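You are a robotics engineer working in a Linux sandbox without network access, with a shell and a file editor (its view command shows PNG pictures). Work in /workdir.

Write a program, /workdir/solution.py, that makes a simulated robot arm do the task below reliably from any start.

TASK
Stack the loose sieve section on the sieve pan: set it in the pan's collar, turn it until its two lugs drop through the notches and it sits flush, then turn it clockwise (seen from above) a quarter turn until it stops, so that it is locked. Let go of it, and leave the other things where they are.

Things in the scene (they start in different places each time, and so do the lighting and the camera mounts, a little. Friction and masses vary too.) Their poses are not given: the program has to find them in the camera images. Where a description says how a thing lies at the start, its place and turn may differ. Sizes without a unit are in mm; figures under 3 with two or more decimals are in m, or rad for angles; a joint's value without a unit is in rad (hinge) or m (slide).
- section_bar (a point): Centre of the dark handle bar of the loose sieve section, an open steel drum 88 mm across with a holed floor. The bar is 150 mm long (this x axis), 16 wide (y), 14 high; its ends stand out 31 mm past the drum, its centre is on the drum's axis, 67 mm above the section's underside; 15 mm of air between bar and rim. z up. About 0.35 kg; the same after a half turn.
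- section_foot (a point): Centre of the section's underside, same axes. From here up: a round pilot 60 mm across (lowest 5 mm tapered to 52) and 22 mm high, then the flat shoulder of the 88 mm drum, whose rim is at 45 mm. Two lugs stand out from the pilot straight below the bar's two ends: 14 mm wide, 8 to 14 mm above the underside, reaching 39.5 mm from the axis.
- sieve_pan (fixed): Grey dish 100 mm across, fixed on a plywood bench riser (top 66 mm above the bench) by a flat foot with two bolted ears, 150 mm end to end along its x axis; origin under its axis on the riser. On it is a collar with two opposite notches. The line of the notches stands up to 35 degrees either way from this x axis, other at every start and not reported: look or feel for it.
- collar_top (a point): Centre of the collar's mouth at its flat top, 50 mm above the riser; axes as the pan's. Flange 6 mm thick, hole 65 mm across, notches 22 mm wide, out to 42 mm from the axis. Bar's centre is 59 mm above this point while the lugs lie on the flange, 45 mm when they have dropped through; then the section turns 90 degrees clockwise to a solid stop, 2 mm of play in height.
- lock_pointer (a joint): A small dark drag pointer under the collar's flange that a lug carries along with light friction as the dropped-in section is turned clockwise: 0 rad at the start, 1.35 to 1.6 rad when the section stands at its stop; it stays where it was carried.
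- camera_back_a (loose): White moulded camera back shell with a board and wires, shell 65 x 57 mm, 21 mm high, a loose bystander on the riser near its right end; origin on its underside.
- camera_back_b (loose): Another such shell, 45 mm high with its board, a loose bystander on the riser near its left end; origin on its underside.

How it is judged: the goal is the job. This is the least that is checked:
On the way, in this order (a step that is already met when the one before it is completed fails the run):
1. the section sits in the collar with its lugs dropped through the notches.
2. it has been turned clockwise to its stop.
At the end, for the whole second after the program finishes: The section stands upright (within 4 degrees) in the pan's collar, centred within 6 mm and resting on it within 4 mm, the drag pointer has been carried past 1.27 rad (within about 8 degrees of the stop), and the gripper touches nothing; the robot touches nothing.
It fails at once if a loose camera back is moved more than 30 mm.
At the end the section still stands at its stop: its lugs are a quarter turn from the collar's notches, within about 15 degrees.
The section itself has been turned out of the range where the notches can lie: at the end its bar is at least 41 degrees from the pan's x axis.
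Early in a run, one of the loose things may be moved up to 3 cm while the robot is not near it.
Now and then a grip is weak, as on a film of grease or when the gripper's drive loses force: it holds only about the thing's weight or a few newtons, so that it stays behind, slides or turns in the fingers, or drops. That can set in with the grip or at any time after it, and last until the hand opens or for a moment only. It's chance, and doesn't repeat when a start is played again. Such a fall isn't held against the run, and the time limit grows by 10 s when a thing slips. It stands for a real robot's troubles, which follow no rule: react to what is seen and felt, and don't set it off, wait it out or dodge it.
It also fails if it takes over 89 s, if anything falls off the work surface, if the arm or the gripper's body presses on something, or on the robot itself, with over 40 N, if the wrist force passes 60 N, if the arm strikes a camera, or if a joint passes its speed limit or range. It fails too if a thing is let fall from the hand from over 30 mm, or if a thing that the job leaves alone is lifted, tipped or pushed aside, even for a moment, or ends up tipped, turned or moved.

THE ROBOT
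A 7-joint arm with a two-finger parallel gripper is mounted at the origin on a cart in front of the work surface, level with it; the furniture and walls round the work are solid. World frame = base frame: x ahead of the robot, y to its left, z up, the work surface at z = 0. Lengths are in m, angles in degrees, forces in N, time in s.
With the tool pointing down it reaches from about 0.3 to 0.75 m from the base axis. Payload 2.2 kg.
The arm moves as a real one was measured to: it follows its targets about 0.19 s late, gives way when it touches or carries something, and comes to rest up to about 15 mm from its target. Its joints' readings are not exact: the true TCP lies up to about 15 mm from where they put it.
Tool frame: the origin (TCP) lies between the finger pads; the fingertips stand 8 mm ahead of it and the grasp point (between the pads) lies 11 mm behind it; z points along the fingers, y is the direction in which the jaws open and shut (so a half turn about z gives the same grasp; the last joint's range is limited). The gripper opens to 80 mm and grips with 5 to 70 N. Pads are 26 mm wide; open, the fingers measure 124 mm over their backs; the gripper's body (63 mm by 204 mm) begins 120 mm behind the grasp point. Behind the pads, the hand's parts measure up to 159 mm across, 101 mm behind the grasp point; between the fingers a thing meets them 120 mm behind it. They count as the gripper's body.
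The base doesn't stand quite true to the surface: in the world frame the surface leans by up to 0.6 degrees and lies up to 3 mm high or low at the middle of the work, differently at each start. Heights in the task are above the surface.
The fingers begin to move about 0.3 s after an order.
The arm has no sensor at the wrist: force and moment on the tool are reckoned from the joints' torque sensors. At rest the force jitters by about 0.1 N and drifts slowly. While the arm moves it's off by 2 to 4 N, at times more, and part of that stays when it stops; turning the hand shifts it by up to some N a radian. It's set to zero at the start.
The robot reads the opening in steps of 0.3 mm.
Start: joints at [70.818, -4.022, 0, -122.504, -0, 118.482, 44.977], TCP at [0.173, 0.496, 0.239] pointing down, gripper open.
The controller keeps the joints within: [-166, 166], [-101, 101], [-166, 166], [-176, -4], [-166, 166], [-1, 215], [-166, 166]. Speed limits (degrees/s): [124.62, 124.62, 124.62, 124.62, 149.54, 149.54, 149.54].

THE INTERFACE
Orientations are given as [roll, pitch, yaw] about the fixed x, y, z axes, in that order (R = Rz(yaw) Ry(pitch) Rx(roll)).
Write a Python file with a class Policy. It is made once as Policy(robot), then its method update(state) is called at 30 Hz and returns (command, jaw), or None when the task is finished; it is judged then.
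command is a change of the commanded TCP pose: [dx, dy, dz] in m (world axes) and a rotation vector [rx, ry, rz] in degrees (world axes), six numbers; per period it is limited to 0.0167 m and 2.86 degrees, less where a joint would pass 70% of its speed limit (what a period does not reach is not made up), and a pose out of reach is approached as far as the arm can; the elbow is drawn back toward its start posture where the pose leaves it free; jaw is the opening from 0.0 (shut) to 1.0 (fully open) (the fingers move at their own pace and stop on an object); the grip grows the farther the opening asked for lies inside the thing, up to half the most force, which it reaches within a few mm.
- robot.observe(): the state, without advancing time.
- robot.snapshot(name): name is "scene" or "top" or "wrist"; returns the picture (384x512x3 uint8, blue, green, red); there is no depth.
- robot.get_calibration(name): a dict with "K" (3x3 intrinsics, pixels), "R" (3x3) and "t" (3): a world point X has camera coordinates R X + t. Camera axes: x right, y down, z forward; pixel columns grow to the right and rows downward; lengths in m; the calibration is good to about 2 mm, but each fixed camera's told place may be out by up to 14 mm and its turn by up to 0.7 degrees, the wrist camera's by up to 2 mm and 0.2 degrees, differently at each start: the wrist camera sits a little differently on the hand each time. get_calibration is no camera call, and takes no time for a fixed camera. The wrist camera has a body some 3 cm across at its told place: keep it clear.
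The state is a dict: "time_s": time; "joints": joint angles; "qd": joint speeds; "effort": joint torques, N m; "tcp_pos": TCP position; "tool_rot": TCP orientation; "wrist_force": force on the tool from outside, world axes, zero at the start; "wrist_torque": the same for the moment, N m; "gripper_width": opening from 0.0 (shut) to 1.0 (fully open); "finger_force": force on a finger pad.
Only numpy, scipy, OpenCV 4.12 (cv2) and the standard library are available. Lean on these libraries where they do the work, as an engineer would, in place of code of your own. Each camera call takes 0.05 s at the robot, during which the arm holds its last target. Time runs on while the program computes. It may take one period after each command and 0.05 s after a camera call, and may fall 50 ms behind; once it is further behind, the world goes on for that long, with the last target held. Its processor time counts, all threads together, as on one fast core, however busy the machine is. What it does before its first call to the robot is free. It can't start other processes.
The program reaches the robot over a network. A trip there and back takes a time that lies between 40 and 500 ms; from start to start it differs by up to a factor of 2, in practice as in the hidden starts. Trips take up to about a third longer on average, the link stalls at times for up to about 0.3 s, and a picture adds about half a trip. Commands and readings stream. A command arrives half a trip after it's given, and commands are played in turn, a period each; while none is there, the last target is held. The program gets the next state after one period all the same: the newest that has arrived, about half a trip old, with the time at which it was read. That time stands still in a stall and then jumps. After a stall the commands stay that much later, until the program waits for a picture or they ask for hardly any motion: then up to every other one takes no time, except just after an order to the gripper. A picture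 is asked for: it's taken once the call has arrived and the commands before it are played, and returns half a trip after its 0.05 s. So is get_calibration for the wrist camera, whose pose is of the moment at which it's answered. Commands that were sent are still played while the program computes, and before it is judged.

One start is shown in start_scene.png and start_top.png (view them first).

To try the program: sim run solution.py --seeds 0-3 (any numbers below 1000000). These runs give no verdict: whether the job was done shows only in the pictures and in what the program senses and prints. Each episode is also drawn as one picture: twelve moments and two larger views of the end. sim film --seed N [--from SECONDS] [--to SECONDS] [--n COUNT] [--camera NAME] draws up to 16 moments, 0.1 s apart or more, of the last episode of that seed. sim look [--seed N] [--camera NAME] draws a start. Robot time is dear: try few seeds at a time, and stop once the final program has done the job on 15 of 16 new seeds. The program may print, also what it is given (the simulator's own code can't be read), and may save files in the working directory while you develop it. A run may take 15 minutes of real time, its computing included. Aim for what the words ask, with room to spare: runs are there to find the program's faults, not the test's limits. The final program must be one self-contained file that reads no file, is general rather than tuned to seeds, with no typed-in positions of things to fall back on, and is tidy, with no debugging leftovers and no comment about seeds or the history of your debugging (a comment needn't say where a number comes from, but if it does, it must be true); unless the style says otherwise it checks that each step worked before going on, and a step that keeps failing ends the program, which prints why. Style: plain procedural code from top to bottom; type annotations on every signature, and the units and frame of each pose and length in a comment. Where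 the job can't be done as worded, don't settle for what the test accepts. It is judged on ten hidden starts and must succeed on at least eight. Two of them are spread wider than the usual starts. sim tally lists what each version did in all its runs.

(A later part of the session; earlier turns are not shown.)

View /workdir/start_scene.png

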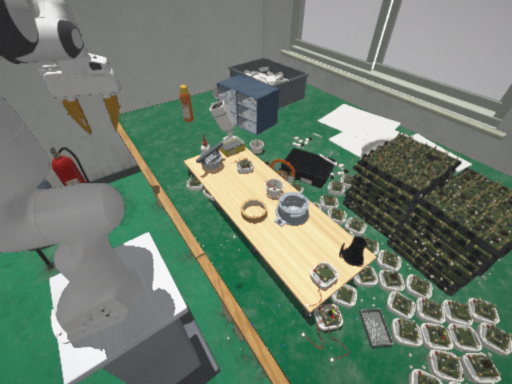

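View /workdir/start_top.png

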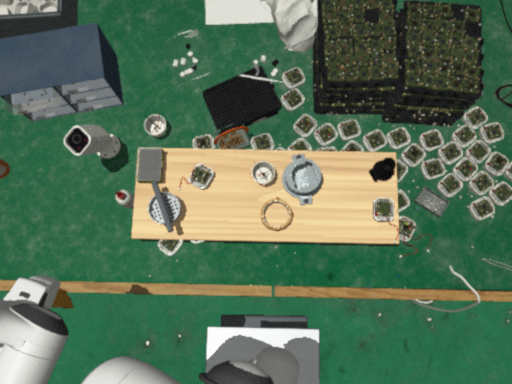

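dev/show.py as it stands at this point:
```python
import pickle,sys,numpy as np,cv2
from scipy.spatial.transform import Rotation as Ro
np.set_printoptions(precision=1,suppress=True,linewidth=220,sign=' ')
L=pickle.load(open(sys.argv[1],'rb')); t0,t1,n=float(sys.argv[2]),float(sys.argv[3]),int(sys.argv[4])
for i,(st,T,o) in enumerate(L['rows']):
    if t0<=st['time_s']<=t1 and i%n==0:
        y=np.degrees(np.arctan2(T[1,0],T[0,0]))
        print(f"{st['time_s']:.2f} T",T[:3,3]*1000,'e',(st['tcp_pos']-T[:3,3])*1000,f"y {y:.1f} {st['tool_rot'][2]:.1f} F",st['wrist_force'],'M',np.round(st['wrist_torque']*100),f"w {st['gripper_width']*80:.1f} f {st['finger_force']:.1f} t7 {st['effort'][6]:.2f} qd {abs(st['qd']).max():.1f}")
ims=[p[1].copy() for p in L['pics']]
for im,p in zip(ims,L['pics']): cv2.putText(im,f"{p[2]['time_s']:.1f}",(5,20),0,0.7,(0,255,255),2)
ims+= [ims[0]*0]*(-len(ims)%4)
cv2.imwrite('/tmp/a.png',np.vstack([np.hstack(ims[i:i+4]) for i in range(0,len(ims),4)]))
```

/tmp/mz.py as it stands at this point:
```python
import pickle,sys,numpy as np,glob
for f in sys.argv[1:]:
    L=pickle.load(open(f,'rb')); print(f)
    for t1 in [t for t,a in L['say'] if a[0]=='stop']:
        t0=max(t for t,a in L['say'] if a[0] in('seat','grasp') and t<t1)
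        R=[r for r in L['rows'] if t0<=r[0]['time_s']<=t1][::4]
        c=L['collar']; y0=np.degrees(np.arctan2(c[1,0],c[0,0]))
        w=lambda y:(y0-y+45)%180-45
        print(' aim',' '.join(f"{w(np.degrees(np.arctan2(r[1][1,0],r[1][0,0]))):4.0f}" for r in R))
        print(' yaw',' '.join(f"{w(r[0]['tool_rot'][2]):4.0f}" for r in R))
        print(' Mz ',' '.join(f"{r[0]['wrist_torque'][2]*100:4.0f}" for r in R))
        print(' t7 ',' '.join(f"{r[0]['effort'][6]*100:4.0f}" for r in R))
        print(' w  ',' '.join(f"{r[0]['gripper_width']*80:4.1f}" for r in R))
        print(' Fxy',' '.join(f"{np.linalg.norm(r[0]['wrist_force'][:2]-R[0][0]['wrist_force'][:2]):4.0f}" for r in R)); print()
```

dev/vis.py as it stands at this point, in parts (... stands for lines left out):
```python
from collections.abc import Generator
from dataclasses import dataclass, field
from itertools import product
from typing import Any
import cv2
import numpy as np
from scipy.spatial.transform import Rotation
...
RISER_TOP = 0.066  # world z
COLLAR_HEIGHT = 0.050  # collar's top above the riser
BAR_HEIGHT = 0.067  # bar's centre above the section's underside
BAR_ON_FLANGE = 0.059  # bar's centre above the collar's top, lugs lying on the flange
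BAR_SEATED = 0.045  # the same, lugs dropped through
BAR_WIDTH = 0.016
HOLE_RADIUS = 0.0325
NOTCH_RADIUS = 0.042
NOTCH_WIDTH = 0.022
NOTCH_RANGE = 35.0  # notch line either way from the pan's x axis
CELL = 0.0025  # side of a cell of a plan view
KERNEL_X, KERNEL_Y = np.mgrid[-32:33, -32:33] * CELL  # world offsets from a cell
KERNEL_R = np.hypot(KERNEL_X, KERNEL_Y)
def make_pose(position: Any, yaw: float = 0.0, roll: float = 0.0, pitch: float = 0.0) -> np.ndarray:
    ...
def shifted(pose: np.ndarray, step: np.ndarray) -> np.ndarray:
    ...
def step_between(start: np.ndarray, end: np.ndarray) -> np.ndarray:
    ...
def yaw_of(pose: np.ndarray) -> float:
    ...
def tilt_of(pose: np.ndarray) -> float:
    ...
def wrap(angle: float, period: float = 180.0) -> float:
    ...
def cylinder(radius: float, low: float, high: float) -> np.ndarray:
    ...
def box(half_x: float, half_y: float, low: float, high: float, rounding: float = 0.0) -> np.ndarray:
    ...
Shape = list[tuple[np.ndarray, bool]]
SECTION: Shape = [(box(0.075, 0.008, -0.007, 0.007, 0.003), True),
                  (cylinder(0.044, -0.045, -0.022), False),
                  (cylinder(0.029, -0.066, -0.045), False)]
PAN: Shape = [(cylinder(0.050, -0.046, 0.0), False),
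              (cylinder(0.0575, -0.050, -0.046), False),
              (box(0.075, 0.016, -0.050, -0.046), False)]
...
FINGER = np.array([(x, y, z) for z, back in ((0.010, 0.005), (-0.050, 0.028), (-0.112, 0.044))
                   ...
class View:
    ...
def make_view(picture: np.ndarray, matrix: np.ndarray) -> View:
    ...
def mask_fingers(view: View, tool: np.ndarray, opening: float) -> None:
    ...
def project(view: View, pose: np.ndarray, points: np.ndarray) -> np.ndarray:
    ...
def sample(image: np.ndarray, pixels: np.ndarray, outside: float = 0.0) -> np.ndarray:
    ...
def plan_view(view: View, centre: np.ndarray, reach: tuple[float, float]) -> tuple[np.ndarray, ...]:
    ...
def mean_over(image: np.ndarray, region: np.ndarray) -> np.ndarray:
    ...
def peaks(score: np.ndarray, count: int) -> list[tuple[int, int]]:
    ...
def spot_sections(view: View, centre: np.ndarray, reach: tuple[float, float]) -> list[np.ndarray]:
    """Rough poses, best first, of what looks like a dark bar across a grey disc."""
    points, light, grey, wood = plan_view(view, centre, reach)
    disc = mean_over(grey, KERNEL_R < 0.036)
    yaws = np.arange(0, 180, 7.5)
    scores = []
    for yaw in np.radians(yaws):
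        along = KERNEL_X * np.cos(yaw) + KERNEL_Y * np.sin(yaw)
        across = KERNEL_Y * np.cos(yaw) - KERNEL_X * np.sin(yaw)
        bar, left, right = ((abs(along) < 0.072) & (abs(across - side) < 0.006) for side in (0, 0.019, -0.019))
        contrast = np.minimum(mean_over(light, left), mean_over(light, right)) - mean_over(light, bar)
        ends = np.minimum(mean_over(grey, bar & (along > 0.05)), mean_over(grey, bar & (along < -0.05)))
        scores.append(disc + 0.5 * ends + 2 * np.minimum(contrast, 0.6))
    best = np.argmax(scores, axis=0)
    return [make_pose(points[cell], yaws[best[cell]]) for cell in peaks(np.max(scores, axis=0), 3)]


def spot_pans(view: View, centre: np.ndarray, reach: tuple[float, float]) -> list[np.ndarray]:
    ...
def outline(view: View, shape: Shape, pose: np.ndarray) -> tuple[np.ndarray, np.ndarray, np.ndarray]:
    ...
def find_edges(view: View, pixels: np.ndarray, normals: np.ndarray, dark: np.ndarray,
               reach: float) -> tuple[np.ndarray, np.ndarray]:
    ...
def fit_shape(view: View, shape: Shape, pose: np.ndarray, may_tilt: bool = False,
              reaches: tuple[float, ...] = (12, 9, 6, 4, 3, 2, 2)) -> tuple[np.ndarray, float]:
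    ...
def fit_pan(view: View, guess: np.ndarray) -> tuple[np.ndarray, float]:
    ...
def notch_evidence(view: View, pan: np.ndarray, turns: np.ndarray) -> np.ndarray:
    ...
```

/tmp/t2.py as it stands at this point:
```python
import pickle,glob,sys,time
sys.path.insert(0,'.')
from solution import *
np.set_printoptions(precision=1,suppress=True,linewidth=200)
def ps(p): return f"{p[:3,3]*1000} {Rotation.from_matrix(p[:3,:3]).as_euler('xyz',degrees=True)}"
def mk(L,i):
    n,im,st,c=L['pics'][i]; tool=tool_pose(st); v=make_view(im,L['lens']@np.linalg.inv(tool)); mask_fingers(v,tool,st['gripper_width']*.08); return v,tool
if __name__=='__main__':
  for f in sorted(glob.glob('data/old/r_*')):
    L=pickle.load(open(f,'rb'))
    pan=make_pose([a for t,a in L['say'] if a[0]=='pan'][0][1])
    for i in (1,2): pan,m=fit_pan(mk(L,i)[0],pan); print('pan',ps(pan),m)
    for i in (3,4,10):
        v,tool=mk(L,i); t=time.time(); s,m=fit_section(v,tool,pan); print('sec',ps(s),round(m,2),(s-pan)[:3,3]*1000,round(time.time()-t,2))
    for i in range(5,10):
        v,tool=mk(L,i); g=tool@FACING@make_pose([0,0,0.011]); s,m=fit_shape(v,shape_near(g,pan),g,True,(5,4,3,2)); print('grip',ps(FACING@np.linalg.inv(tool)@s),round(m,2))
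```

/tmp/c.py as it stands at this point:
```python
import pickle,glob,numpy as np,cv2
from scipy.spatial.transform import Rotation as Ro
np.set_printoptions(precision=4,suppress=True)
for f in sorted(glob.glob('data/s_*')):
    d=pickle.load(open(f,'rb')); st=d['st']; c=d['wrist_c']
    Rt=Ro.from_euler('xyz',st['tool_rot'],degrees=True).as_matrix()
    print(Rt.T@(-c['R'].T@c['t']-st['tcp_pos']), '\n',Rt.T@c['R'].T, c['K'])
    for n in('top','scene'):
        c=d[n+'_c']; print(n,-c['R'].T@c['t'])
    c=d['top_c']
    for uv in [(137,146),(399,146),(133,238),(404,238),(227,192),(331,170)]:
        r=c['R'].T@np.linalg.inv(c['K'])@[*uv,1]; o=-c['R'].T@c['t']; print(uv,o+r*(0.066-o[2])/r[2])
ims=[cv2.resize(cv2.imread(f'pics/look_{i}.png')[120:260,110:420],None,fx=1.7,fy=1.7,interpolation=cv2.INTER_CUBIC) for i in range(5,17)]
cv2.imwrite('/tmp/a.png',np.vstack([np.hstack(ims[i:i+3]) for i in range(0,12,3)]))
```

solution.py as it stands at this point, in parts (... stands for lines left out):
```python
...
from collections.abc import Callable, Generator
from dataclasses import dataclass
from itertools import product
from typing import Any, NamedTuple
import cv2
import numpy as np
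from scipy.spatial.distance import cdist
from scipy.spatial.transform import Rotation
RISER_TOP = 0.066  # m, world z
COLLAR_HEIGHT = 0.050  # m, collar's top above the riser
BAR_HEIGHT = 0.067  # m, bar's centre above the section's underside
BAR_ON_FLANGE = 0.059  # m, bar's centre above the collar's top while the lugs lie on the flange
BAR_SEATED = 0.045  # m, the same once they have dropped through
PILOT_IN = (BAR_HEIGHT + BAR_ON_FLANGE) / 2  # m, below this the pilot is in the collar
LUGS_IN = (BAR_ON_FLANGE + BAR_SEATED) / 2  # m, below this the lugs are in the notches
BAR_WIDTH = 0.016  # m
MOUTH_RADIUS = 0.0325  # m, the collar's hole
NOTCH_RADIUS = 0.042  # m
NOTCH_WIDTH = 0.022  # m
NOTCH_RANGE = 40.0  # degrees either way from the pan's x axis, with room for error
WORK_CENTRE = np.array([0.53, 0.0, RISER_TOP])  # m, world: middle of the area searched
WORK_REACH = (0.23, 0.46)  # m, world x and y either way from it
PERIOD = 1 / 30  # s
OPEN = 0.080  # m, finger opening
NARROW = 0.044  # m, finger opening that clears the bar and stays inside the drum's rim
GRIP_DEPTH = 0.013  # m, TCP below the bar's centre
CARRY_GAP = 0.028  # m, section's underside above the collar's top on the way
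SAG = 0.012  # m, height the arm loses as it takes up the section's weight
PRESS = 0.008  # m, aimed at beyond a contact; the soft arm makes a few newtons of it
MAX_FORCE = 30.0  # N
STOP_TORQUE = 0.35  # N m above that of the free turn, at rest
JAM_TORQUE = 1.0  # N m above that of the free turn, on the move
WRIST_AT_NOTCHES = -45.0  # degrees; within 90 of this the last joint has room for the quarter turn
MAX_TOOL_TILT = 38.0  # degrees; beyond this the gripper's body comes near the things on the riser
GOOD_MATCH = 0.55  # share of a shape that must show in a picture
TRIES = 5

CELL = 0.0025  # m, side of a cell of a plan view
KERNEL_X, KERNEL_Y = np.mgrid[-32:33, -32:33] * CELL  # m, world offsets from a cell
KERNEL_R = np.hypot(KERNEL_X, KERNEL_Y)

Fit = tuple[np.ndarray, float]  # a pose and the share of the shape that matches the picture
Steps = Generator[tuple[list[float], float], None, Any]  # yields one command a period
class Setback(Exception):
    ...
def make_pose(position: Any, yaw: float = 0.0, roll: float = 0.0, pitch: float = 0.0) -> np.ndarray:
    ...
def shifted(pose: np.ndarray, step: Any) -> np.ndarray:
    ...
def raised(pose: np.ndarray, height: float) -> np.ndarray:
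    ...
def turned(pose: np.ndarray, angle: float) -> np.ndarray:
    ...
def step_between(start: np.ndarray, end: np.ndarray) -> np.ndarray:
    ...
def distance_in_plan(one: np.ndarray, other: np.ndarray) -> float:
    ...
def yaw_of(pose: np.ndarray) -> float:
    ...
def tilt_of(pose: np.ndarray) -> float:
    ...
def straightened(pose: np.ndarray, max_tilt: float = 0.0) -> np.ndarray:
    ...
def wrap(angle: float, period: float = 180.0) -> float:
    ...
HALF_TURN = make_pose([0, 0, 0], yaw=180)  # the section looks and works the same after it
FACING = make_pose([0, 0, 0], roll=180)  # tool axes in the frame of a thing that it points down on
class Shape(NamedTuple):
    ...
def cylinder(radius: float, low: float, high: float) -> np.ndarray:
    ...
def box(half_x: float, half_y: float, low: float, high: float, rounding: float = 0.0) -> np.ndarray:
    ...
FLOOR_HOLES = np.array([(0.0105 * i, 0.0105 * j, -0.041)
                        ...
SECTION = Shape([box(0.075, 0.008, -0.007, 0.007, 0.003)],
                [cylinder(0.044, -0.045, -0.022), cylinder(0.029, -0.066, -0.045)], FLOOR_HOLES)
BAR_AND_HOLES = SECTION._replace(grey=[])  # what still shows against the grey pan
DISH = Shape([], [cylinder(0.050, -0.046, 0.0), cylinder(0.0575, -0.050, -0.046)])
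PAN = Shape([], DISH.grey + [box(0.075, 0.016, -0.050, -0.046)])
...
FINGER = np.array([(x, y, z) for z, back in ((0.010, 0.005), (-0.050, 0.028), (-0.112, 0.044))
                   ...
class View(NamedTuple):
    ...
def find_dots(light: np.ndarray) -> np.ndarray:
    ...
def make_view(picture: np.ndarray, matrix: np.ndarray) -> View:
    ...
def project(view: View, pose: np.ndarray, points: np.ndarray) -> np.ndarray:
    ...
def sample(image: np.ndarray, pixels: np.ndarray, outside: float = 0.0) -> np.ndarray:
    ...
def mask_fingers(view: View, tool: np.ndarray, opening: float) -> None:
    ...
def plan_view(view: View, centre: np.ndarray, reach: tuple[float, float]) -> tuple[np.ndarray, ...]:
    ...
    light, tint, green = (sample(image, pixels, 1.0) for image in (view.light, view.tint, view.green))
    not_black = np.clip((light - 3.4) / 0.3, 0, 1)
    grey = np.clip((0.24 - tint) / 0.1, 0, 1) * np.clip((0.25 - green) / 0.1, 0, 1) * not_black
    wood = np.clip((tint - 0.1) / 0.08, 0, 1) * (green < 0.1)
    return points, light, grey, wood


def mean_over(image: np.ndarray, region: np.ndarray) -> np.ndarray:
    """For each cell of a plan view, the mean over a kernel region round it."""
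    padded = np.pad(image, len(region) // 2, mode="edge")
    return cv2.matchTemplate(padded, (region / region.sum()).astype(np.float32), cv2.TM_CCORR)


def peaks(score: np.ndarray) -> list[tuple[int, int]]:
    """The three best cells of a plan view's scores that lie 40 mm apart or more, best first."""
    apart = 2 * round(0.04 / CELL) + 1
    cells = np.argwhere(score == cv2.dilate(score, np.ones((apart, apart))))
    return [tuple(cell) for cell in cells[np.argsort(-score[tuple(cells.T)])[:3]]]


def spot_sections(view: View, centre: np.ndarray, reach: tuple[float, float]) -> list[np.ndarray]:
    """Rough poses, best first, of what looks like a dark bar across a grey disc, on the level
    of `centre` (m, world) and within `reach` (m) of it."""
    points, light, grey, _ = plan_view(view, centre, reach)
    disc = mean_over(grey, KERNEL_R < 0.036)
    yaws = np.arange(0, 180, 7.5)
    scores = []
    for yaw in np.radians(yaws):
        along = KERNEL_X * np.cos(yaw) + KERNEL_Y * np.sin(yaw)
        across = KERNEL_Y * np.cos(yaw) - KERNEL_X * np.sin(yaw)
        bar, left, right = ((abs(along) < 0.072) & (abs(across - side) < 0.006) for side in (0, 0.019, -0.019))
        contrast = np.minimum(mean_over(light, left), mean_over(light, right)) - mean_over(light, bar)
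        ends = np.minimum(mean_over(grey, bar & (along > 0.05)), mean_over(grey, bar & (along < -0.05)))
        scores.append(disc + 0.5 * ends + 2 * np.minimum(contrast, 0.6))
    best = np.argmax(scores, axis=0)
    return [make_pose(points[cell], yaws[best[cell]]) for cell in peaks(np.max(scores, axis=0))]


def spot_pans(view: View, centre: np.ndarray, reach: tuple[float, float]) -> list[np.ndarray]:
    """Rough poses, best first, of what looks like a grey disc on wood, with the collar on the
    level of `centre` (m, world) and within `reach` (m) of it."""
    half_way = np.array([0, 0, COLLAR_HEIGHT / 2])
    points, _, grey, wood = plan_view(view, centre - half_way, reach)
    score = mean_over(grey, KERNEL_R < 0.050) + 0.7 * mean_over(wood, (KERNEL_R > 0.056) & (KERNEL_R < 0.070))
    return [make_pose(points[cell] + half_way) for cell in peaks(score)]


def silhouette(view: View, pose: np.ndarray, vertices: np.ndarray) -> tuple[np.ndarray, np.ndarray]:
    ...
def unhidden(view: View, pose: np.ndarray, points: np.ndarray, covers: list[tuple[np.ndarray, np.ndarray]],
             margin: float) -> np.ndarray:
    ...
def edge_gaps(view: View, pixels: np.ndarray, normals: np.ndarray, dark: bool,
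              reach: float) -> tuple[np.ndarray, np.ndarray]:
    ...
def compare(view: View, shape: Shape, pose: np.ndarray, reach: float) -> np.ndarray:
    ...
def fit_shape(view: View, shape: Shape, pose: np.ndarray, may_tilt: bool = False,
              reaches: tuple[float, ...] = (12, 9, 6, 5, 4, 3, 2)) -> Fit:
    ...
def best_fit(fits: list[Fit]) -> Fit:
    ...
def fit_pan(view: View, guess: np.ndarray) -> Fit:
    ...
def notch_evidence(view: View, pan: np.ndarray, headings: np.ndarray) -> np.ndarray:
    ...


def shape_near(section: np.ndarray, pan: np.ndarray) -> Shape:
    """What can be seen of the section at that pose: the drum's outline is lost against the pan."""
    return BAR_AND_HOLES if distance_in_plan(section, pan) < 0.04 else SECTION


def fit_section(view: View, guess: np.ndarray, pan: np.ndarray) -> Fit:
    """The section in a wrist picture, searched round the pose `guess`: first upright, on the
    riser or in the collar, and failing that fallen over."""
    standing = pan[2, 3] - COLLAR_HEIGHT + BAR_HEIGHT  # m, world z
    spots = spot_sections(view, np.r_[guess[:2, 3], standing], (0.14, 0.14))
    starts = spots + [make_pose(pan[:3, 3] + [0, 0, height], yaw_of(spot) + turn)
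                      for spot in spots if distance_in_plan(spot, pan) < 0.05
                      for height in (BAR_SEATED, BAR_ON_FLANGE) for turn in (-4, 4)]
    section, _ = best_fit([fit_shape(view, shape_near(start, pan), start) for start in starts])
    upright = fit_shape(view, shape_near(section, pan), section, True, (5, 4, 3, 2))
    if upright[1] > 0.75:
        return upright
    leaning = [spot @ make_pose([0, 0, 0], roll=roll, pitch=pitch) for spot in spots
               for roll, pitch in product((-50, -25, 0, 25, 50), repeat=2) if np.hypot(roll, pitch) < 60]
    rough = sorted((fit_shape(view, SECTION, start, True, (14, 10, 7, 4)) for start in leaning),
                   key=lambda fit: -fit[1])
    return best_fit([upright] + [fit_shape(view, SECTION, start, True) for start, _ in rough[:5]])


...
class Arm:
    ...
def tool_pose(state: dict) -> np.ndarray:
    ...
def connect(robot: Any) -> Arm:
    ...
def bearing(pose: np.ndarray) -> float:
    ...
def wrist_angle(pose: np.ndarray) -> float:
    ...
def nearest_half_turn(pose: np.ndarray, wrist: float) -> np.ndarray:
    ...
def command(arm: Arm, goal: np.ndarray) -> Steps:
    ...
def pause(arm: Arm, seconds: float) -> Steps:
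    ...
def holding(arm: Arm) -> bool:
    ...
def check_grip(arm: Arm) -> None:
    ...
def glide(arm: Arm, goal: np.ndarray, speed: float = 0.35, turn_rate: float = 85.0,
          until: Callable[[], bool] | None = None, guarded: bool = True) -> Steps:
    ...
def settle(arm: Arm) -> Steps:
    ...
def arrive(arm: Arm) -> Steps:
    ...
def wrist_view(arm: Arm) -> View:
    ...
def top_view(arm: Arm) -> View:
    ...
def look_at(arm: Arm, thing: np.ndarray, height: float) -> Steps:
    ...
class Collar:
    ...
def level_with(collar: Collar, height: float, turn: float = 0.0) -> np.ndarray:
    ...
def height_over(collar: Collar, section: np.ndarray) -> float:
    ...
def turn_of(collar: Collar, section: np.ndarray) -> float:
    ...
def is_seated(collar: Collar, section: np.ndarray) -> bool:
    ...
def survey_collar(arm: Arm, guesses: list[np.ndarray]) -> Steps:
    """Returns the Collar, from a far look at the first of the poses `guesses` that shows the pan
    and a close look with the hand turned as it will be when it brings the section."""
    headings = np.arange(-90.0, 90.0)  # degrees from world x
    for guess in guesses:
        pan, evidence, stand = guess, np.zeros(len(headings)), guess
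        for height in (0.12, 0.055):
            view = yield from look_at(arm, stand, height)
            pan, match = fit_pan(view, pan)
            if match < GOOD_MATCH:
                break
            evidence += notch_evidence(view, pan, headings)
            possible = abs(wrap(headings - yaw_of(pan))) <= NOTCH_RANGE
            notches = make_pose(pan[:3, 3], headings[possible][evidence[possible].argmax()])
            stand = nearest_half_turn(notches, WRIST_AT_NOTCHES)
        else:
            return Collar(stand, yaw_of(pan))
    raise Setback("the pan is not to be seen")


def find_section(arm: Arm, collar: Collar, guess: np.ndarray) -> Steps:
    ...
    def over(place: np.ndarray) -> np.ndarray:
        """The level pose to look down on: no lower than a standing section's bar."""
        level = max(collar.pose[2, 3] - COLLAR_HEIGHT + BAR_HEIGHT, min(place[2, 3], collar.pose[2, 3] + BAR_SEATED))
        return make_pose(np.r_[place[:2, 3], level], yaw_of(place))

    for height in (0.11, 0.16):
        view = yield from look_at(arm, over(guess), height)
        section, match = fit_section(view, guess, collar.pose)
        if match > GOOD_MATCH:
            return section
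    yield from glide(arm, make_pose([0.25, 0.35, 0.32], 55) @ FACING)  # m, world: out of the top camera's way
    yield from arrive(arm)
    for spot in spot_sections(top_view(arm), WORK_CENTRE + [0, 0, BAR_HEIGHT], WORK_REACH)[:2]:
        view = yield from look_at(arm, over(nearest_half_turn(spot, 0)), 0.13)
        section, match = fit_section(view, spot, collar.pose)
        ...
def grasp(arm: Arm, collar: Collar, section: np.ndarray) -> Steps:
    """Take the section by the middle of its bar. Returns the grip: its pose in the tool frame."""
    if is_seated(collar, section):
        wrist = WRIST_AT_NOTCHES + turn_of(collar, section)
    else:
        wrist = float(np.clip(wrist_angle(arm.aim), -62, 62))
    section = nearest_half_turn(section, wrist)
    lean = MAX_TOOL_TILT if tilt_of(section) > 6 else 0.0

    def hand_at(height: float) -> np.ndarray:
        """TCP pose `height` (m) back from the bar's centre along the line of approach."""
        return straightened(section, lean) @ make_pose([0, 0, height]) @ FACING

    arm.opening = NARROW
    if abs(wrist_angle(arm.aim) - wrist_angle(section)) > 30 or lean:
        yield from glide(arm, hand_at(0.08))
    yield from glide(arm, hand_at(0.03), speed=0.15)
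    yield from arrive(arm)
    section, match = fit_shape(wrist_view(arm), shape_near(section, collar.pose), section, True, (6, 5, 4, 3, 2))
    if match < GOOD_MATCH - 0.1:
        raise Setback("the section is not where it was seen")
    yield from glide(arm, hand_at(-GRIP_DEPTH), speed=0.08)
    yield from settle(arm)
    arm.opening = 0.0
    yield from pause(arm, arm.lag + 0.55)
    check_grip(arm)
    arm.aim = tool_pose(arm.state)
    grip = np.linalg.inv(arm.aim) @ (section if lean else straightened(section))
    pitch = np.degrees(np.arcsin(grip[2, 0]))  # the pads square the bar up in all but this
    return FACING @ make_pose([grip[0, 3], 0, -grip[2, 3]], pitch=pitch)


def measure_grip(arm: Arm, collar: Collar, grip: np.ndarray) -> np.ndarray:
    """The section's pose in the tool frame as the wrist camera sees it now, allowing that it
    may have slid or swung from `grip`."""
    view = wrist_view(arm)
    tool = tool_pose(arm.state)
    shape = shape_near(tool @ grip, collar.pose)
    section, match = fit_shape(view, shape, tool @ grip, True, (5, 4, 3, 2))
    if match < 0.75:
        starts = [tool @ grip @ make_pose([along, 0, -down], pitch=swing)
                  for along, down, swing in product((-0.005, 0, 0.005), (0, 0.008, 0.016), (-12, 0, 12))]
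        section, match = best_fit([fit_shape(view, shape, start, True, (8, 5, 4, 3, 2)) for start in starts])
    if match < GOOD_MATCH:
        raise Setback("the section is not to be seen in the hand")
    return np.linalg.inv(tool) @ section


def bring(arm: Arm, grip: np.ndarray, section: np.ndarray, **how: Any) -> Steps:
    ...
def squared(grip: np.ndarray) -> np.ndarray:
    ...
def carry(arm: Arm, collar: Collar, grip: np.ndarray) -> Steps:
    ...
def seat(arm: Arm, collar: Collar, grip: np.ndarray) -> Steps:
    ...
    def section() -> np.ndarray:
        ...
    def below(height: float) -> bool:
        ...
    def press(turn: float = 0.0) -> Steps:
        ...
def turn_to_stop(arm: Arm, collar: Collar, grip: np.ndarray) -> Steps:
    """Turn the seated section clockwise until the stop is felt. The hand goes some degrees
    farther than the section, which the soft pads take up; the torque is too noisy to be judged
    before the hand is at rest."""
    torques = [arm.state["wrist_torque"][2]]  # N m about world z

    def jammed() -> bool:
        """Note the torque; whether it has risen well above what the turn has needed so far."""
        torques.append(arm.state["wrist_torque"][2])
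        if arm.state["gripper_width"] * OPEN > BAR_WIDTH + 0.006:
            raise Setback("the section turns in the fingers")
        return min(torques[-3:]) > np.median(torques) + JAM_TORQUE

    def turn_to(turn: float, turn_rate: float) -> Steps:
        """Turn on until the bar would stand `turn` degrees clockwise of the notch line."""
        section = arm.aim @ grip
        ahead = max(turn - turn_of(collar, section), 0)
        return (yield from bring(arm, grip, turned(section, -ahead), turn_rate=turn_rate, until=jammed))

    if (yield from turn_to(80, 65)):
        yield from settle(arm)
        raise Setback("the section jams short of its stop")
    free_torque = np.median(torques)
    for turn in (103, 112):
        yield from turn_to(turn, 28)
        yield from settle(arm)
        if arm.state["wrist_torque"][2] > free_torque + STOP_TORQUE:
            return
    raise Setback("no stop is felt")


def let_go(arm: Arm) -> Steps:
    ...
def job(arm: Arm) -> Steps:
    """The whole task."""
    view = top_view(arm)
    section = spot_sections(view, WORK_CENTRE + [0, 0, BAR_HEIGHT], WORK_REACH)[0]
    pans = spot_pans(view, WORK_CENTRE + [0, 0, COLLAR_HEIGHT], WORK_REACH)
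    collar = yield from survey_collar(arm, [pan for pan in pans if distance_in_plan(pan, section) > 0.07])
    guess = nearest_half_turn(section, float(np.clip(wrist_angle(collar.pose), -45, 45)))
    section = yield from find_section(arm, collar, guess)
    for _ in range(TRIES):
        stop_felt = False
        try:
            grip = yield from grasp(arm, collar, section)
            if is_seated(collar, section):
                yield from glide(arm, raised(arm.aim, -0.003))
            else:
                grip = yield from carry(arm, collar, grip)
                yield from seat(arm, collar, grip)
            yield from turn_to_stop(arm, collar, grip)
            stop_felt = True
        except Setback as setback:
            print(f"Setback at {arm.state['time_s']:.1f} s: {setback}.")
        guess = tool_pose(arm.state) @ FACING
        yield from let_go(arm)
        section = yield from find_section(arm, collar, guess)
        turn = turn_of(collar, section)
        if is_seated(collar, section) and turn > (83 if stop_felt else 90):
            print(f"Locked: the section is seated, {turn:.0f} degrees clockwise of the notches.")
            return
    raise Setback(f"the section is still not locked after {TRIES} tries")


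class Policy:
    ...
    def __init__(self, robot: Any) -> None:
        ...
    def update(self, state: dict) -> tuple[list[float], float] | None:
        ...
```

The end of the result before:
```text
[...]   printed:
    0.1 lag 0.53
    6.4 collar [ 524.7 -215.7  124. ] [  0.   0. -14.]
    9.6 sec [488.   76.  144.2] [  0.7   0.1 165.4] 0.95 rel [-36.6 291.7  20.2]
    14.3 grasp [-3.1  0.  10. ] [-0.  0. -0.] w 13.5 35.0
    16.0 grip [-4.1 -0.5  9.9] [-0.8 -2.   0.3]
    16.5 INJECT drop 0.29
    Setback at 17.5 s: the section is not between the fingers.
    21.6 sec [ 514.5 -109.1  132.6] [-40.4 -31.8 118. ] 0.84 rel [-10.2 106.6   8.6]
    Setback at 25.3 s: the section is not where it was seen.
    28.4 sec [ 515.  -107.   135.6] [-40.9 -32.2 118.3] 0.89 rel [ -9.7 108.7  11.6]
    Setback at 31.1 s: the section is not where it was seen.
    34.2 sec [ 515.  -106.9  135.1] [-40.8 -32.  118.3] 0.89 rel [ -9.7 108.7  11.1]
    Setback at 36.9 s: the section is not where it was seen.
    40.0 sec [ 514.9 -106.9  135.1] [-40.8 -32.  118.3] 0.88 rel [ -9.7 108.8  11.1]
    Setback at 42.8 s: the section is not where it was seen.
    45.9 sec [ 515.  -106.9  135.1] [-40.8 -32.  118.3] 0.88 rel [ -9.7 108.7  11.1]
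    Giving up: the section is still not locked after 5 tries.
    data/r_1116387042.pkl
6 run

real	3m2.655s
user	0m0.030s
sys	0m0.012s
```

```bash
cd /workdir; python3 dev/show.py data/r_1116387042.pkl 0 0 5 >/dev/null; python3 -c "
import cv2; a=cv2.imread('/tmp/a.png'); cv2.imwrite('/tmp/b.png',a[384:384*3])"; python3 /tmp/mz.py data/r_1077593878.pkl
```

View /tmp/b.png

```bash
cd /workdir; cp $(ls -t pics/film_*_15.png | head -1) /tmp/c.png; sim look --seed 15 --camera top
```

View /tmp/c.png

```text
data/r_1077593878.pkl
 aim   -0   -0    1    3    8   14   22   30   39   48   56   64   70   75   79   80   81   83   86   89   93   96  100  102  103  103  103  103  103  103
 yaw   -0   -0   -0   -0   -0   -0    2    6   11   18   26   35   44   52   59   67   72   76   78   79   81   84   87   90   94   96   98   99  100  100
 Mz    -7   -9   -9   -9  -10   -6   -8    7    9    9   -1   -5    9   21   14    3   23   19   15   18   18    8   10   40   54   65   86   85   93   95
 t7   -50  -48  -47  -50  -37   44   47   57   58   57   47   36   50   61   54   40   57   48   52   59   61   51   54   79   93  100  118  118  128  131
 w   13.5 13.5 13.5 13.5 13.5 13.5 13.5 13.5 13.5 13.5 13.5 13.5 13.5 13.5 13.5 13.5 13.5 13.5 13.5 13.5 13.5 13.5 13.5 13.8 13.8 14.1 14.1 14.4 14.4 14.4
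 Fxy    0    0    0    0    0    1    2    2    2    2    1    2    4    2    1    1    3    2    3    4    2    1    0    3    3    5    3    4    2    2
```

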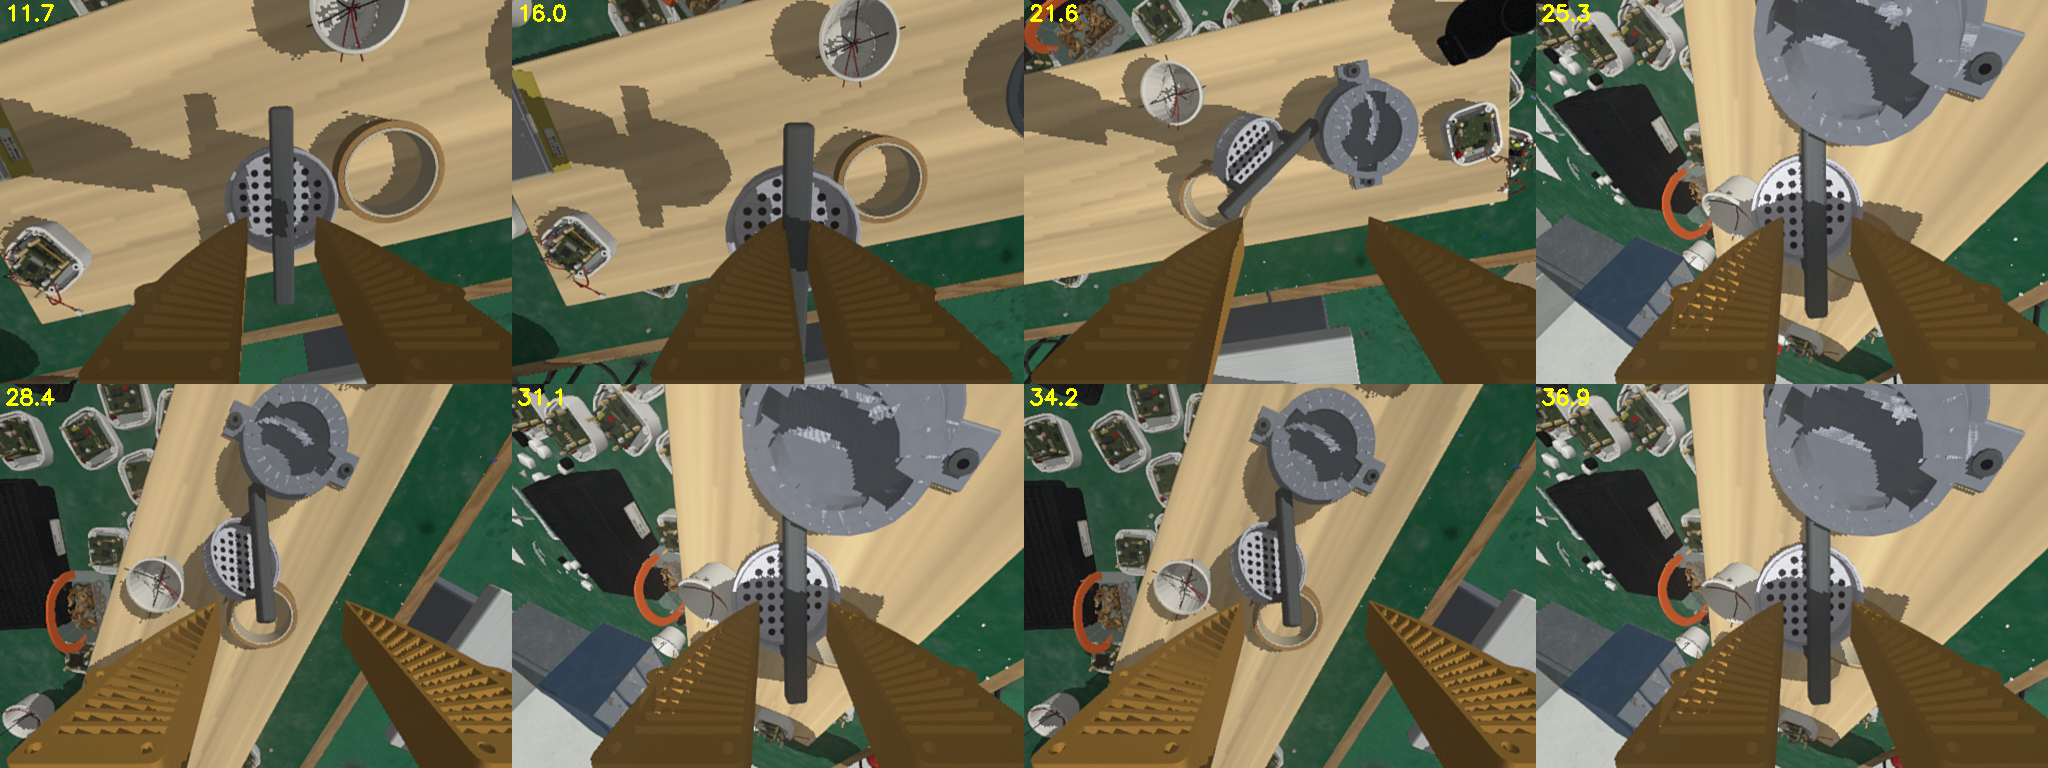

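```text
picture: /workdir/pics/look_17.png
```

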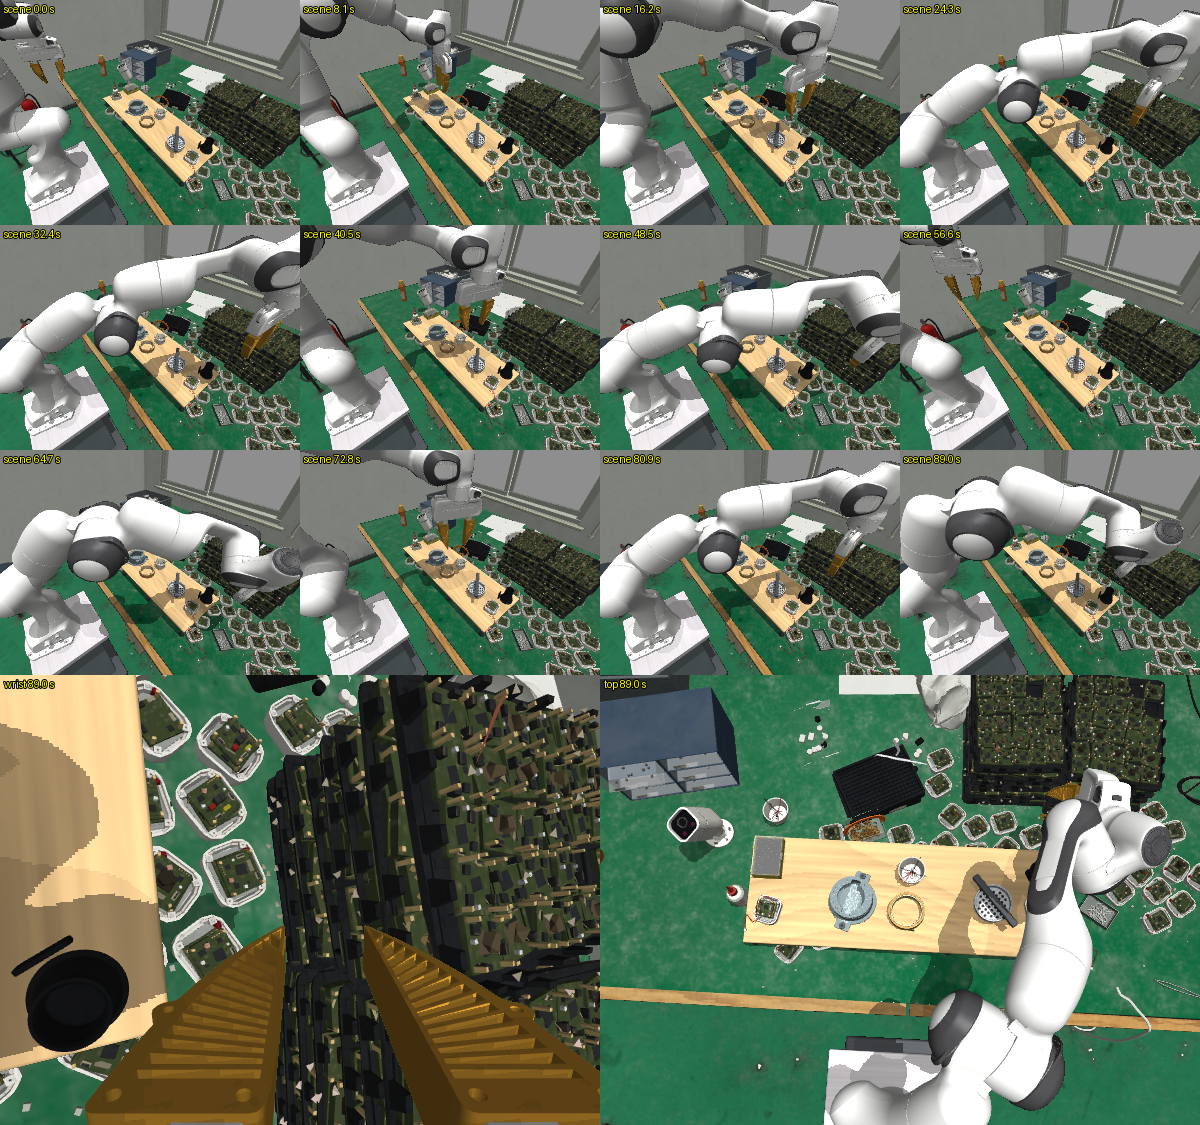

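```bash
cd /workdir; python3 - <<'E'
s=open('solution.py').read()
def rep(a,b):
    global s
    assert s.count(a)==1,a
    s=s.replace(a,b)
rep('''def mean_over(''','''def riser_area(wood: np.ndarray) -> np.ndarray:
    """1 on the cells of a plan view that lie among or just beside broad patches of wood."""
    patches = cv2.morphologyEx((wood > 0.5).astype(np.uint8), cv2.MORPH_OPEN, np.ones((11, 11)),
                               borderValue=0)
    if patches.any():
        cv2.fillConvexPoly(patches, cv2.convexHull(cv2.findNonZero(patches)), 1)
    return cv2.dilate(patches, np.ones((13, 13)))


def mean_over(''')
rep('mode="edge")','mode="mean")')
rep('''def peaks(score: np.ndarray) -> list[tuple[int, int]]:
    """The three best cells of a plan view's scores that lie 40 mm apart or more, best first."""
    apart = 2 * round(0.04 / CELL) + 1
    cells = np.argwhere(score == cv2.dilate(score, np.ones((apart, apart))))
''','''def peaks(score: np.ndarray, wood: np.ndarray) -> list[tuple[int, int]]:
    """The three best cells of a plan view's scores that lie 40 mm apart or more, best first;
    those on the riser come before all others."""
    score = score + np.float32(10) * riser_area(wood)
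    apart = 2 * round(0.04 / CELL) + 1
    cells = np.argwhere(score == cv2.dilate(score, np.ones((apart, apart))))
''')
rep("points, light, grey, _ = plan_view","points, light, grey, wood = plan_view")
rep("peaks(np.max(scores, axis=0))","peaks(np.max(scores, axis=0), wood)")
rep("peaks(score)]","peaks(score, wood)]")
rep("GOOD_MATCH = 0.55  # share of a shape that must show in a picture","FAIR_MATCH = 0.66  # share of a shape that must show in a picture\nGOOD_MATCH = 0.78  # share above which no better fit is looked for")
s=s.replace("match < GOOD_MATCH - 0.1","match < FAIR_MATCH").replace("match < GOOD_MATCH","match < FAIR_MATCH").replace("match > GOOD_MATCH","match > FAIR_MATCH")
rep("upright[1] > 0.75","upright[1] > GOOD_MATCH")
rep('''def fit_section(''','''def refit_section(view: View, expected: np.ndarray, pan: np.ndarray) -> Fit:
    """The section in a wrist picture, within about 20 mm and 20 degrees of the pose `expected`."""
    shape = shape_near(expected, pan)
    near = fit_shape(view, shape, expected, True, (5, 4, 3, 2))
    if near[1] > GOOD_MATCH:
        return near
    moves = [make_pose([x, y, 0]) for x, y in product((-0.007, 0, 0.007), repeat=2)]
    moves += [make_pose([0, 0, z], pitch=swing) for z, swing in product((-0.016, -0.008, 0), (-12, 0, 12))]
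    return best_fit([near] + [fit_shape(view, shape, expected @ move, True, (9, 6, 5, 4, 3, 2)) for move in moves])


def fit_section(''')
rep("section, match = fit_shape(wrist_view(arm), shape_near(section, collar.pose), section, True, (6, 5, 4, 3, 2))","section, match = refit_section(wrist_view(arm), section, collar.pose)")
a=s.index("    shape = shape_near(tool @ grip, collar.pose)"); b=s.index("    if match < FAIR_MATCH:\n        raise Setback(\"the section is not to be seen in the hand")
s=s[:a]+"    section, match = refit_section(view, tool @ grip, collar.pose)\n"+s[b:]
a=s.index("    torques = [arm.state"); b=s.index("    def turn_to(")
s=s[:a]+'''    free = [arm.state["wrist_torque"][2]]  # N m about world z, while the stop is still some way off

    def excess() -> float:
        """Torque (N m) above what the free turn has needed lately."""
        return float(arm.state["wrist_torque"][2] - np.median(free[-25:]))

    def jammed() -> bool:
        """Watch the grip and the torque; whether the torque has risen too far to go on."""
        if arm.state["gripper_width"] * OPEN > BAR_WIDTH + 0.006:
            raise Setback("the section turns in the fingers")
        if turn_of(collar, tool_pose(arm.state) @ grip) < 83:
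            free.append(arm.state["wrist_torque"][2])
        return excess() > JAM_TORQUE

'''+s[b:]
rep("    free_torque = np.median(torques)\n","")
rep('arm.state["wrist_torque"][2] > free_torque + STOP_TORQUE','excess() > STOP_TORQUE')
rep("turn > (83 if","turn > (78 if")
open('solution.py','w').write(s)
E
for s in $(seq 100 139); do sim look --seed $s --camera top >/dev/null; done
cat > /tmp/t3.py <<'E'
exec(open('/tmp/t2.py').read().split("if __name__")[0])
import re
cal=pickle.load(open(sorted(glob.glob('data/s_*'))[0],'rb'))['top_c']
out=[]
for i in range(17,58):
    im=cv2.imread(f'pics/look_{i}.png'); v=make_view(im,cal['K']@np.c_[cal['R'],cal['t']])
    S=spot_sections(v,WORK_CENTRE+[0,0,BAR_HEIGHT],WORK_REACH); P=[p for p in spot_pans(v,WORK_CENTRE+[0,0,.05],WORK_REACH) if distance_in_plan(p,S[0])>.07]
    a,b=project(v,S[0],np.array([[-.075,0,0],[.075,0,0]])).round().astype(int); cv2.line(im,a,b,(0,0,255),2)
    cv2.circle(im,project(v,P[0],np.zeros(3)).round().astype(int),18,(255,0,255),2)
    out.append(im[110:270,100:430])
out.append(out[0]*0)
cv2.imwrite('/tmp/a.png',np.vstack([np.hstack(out[i:i+6]) for i in range(0,42,6)]))
L=pickle.load(open('data/r_1116387042.pkl','rb'))
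for i,k,p in L['fits']:
    if k=='sec' and i in (6,8,10):
        t=time.time(); r=refit_section(mk(L,i+1)[0],p,L['collar']); print(ps(p),ps(r[0]),r[1],time.time()-t)
E
python3 /tmp/t3.py
```

View /tmp/a.png

```text
[ 514.5 -109.1  132.6] [-40.4 -31.8 118. ] [ 508.5 -108.7  129.6] [-40.2 -36.5 120.6] 0.8343888708625932 0.3260924816131592
[ 515.  -107.   135.6] [-40.9 -32.2 118.3] [ 507.4 -106.7  131.3] [-38.9 -33.1 117.6] 0.7880564925557408 0.3162815570831299
[ 515.  -106.9  135.1] [-40.8 -32.  118.3] [ 507.5 -106.9  131.2] [-39.1 -33.4 117.8] 0.7802725102036444 0.3187859058380127
```

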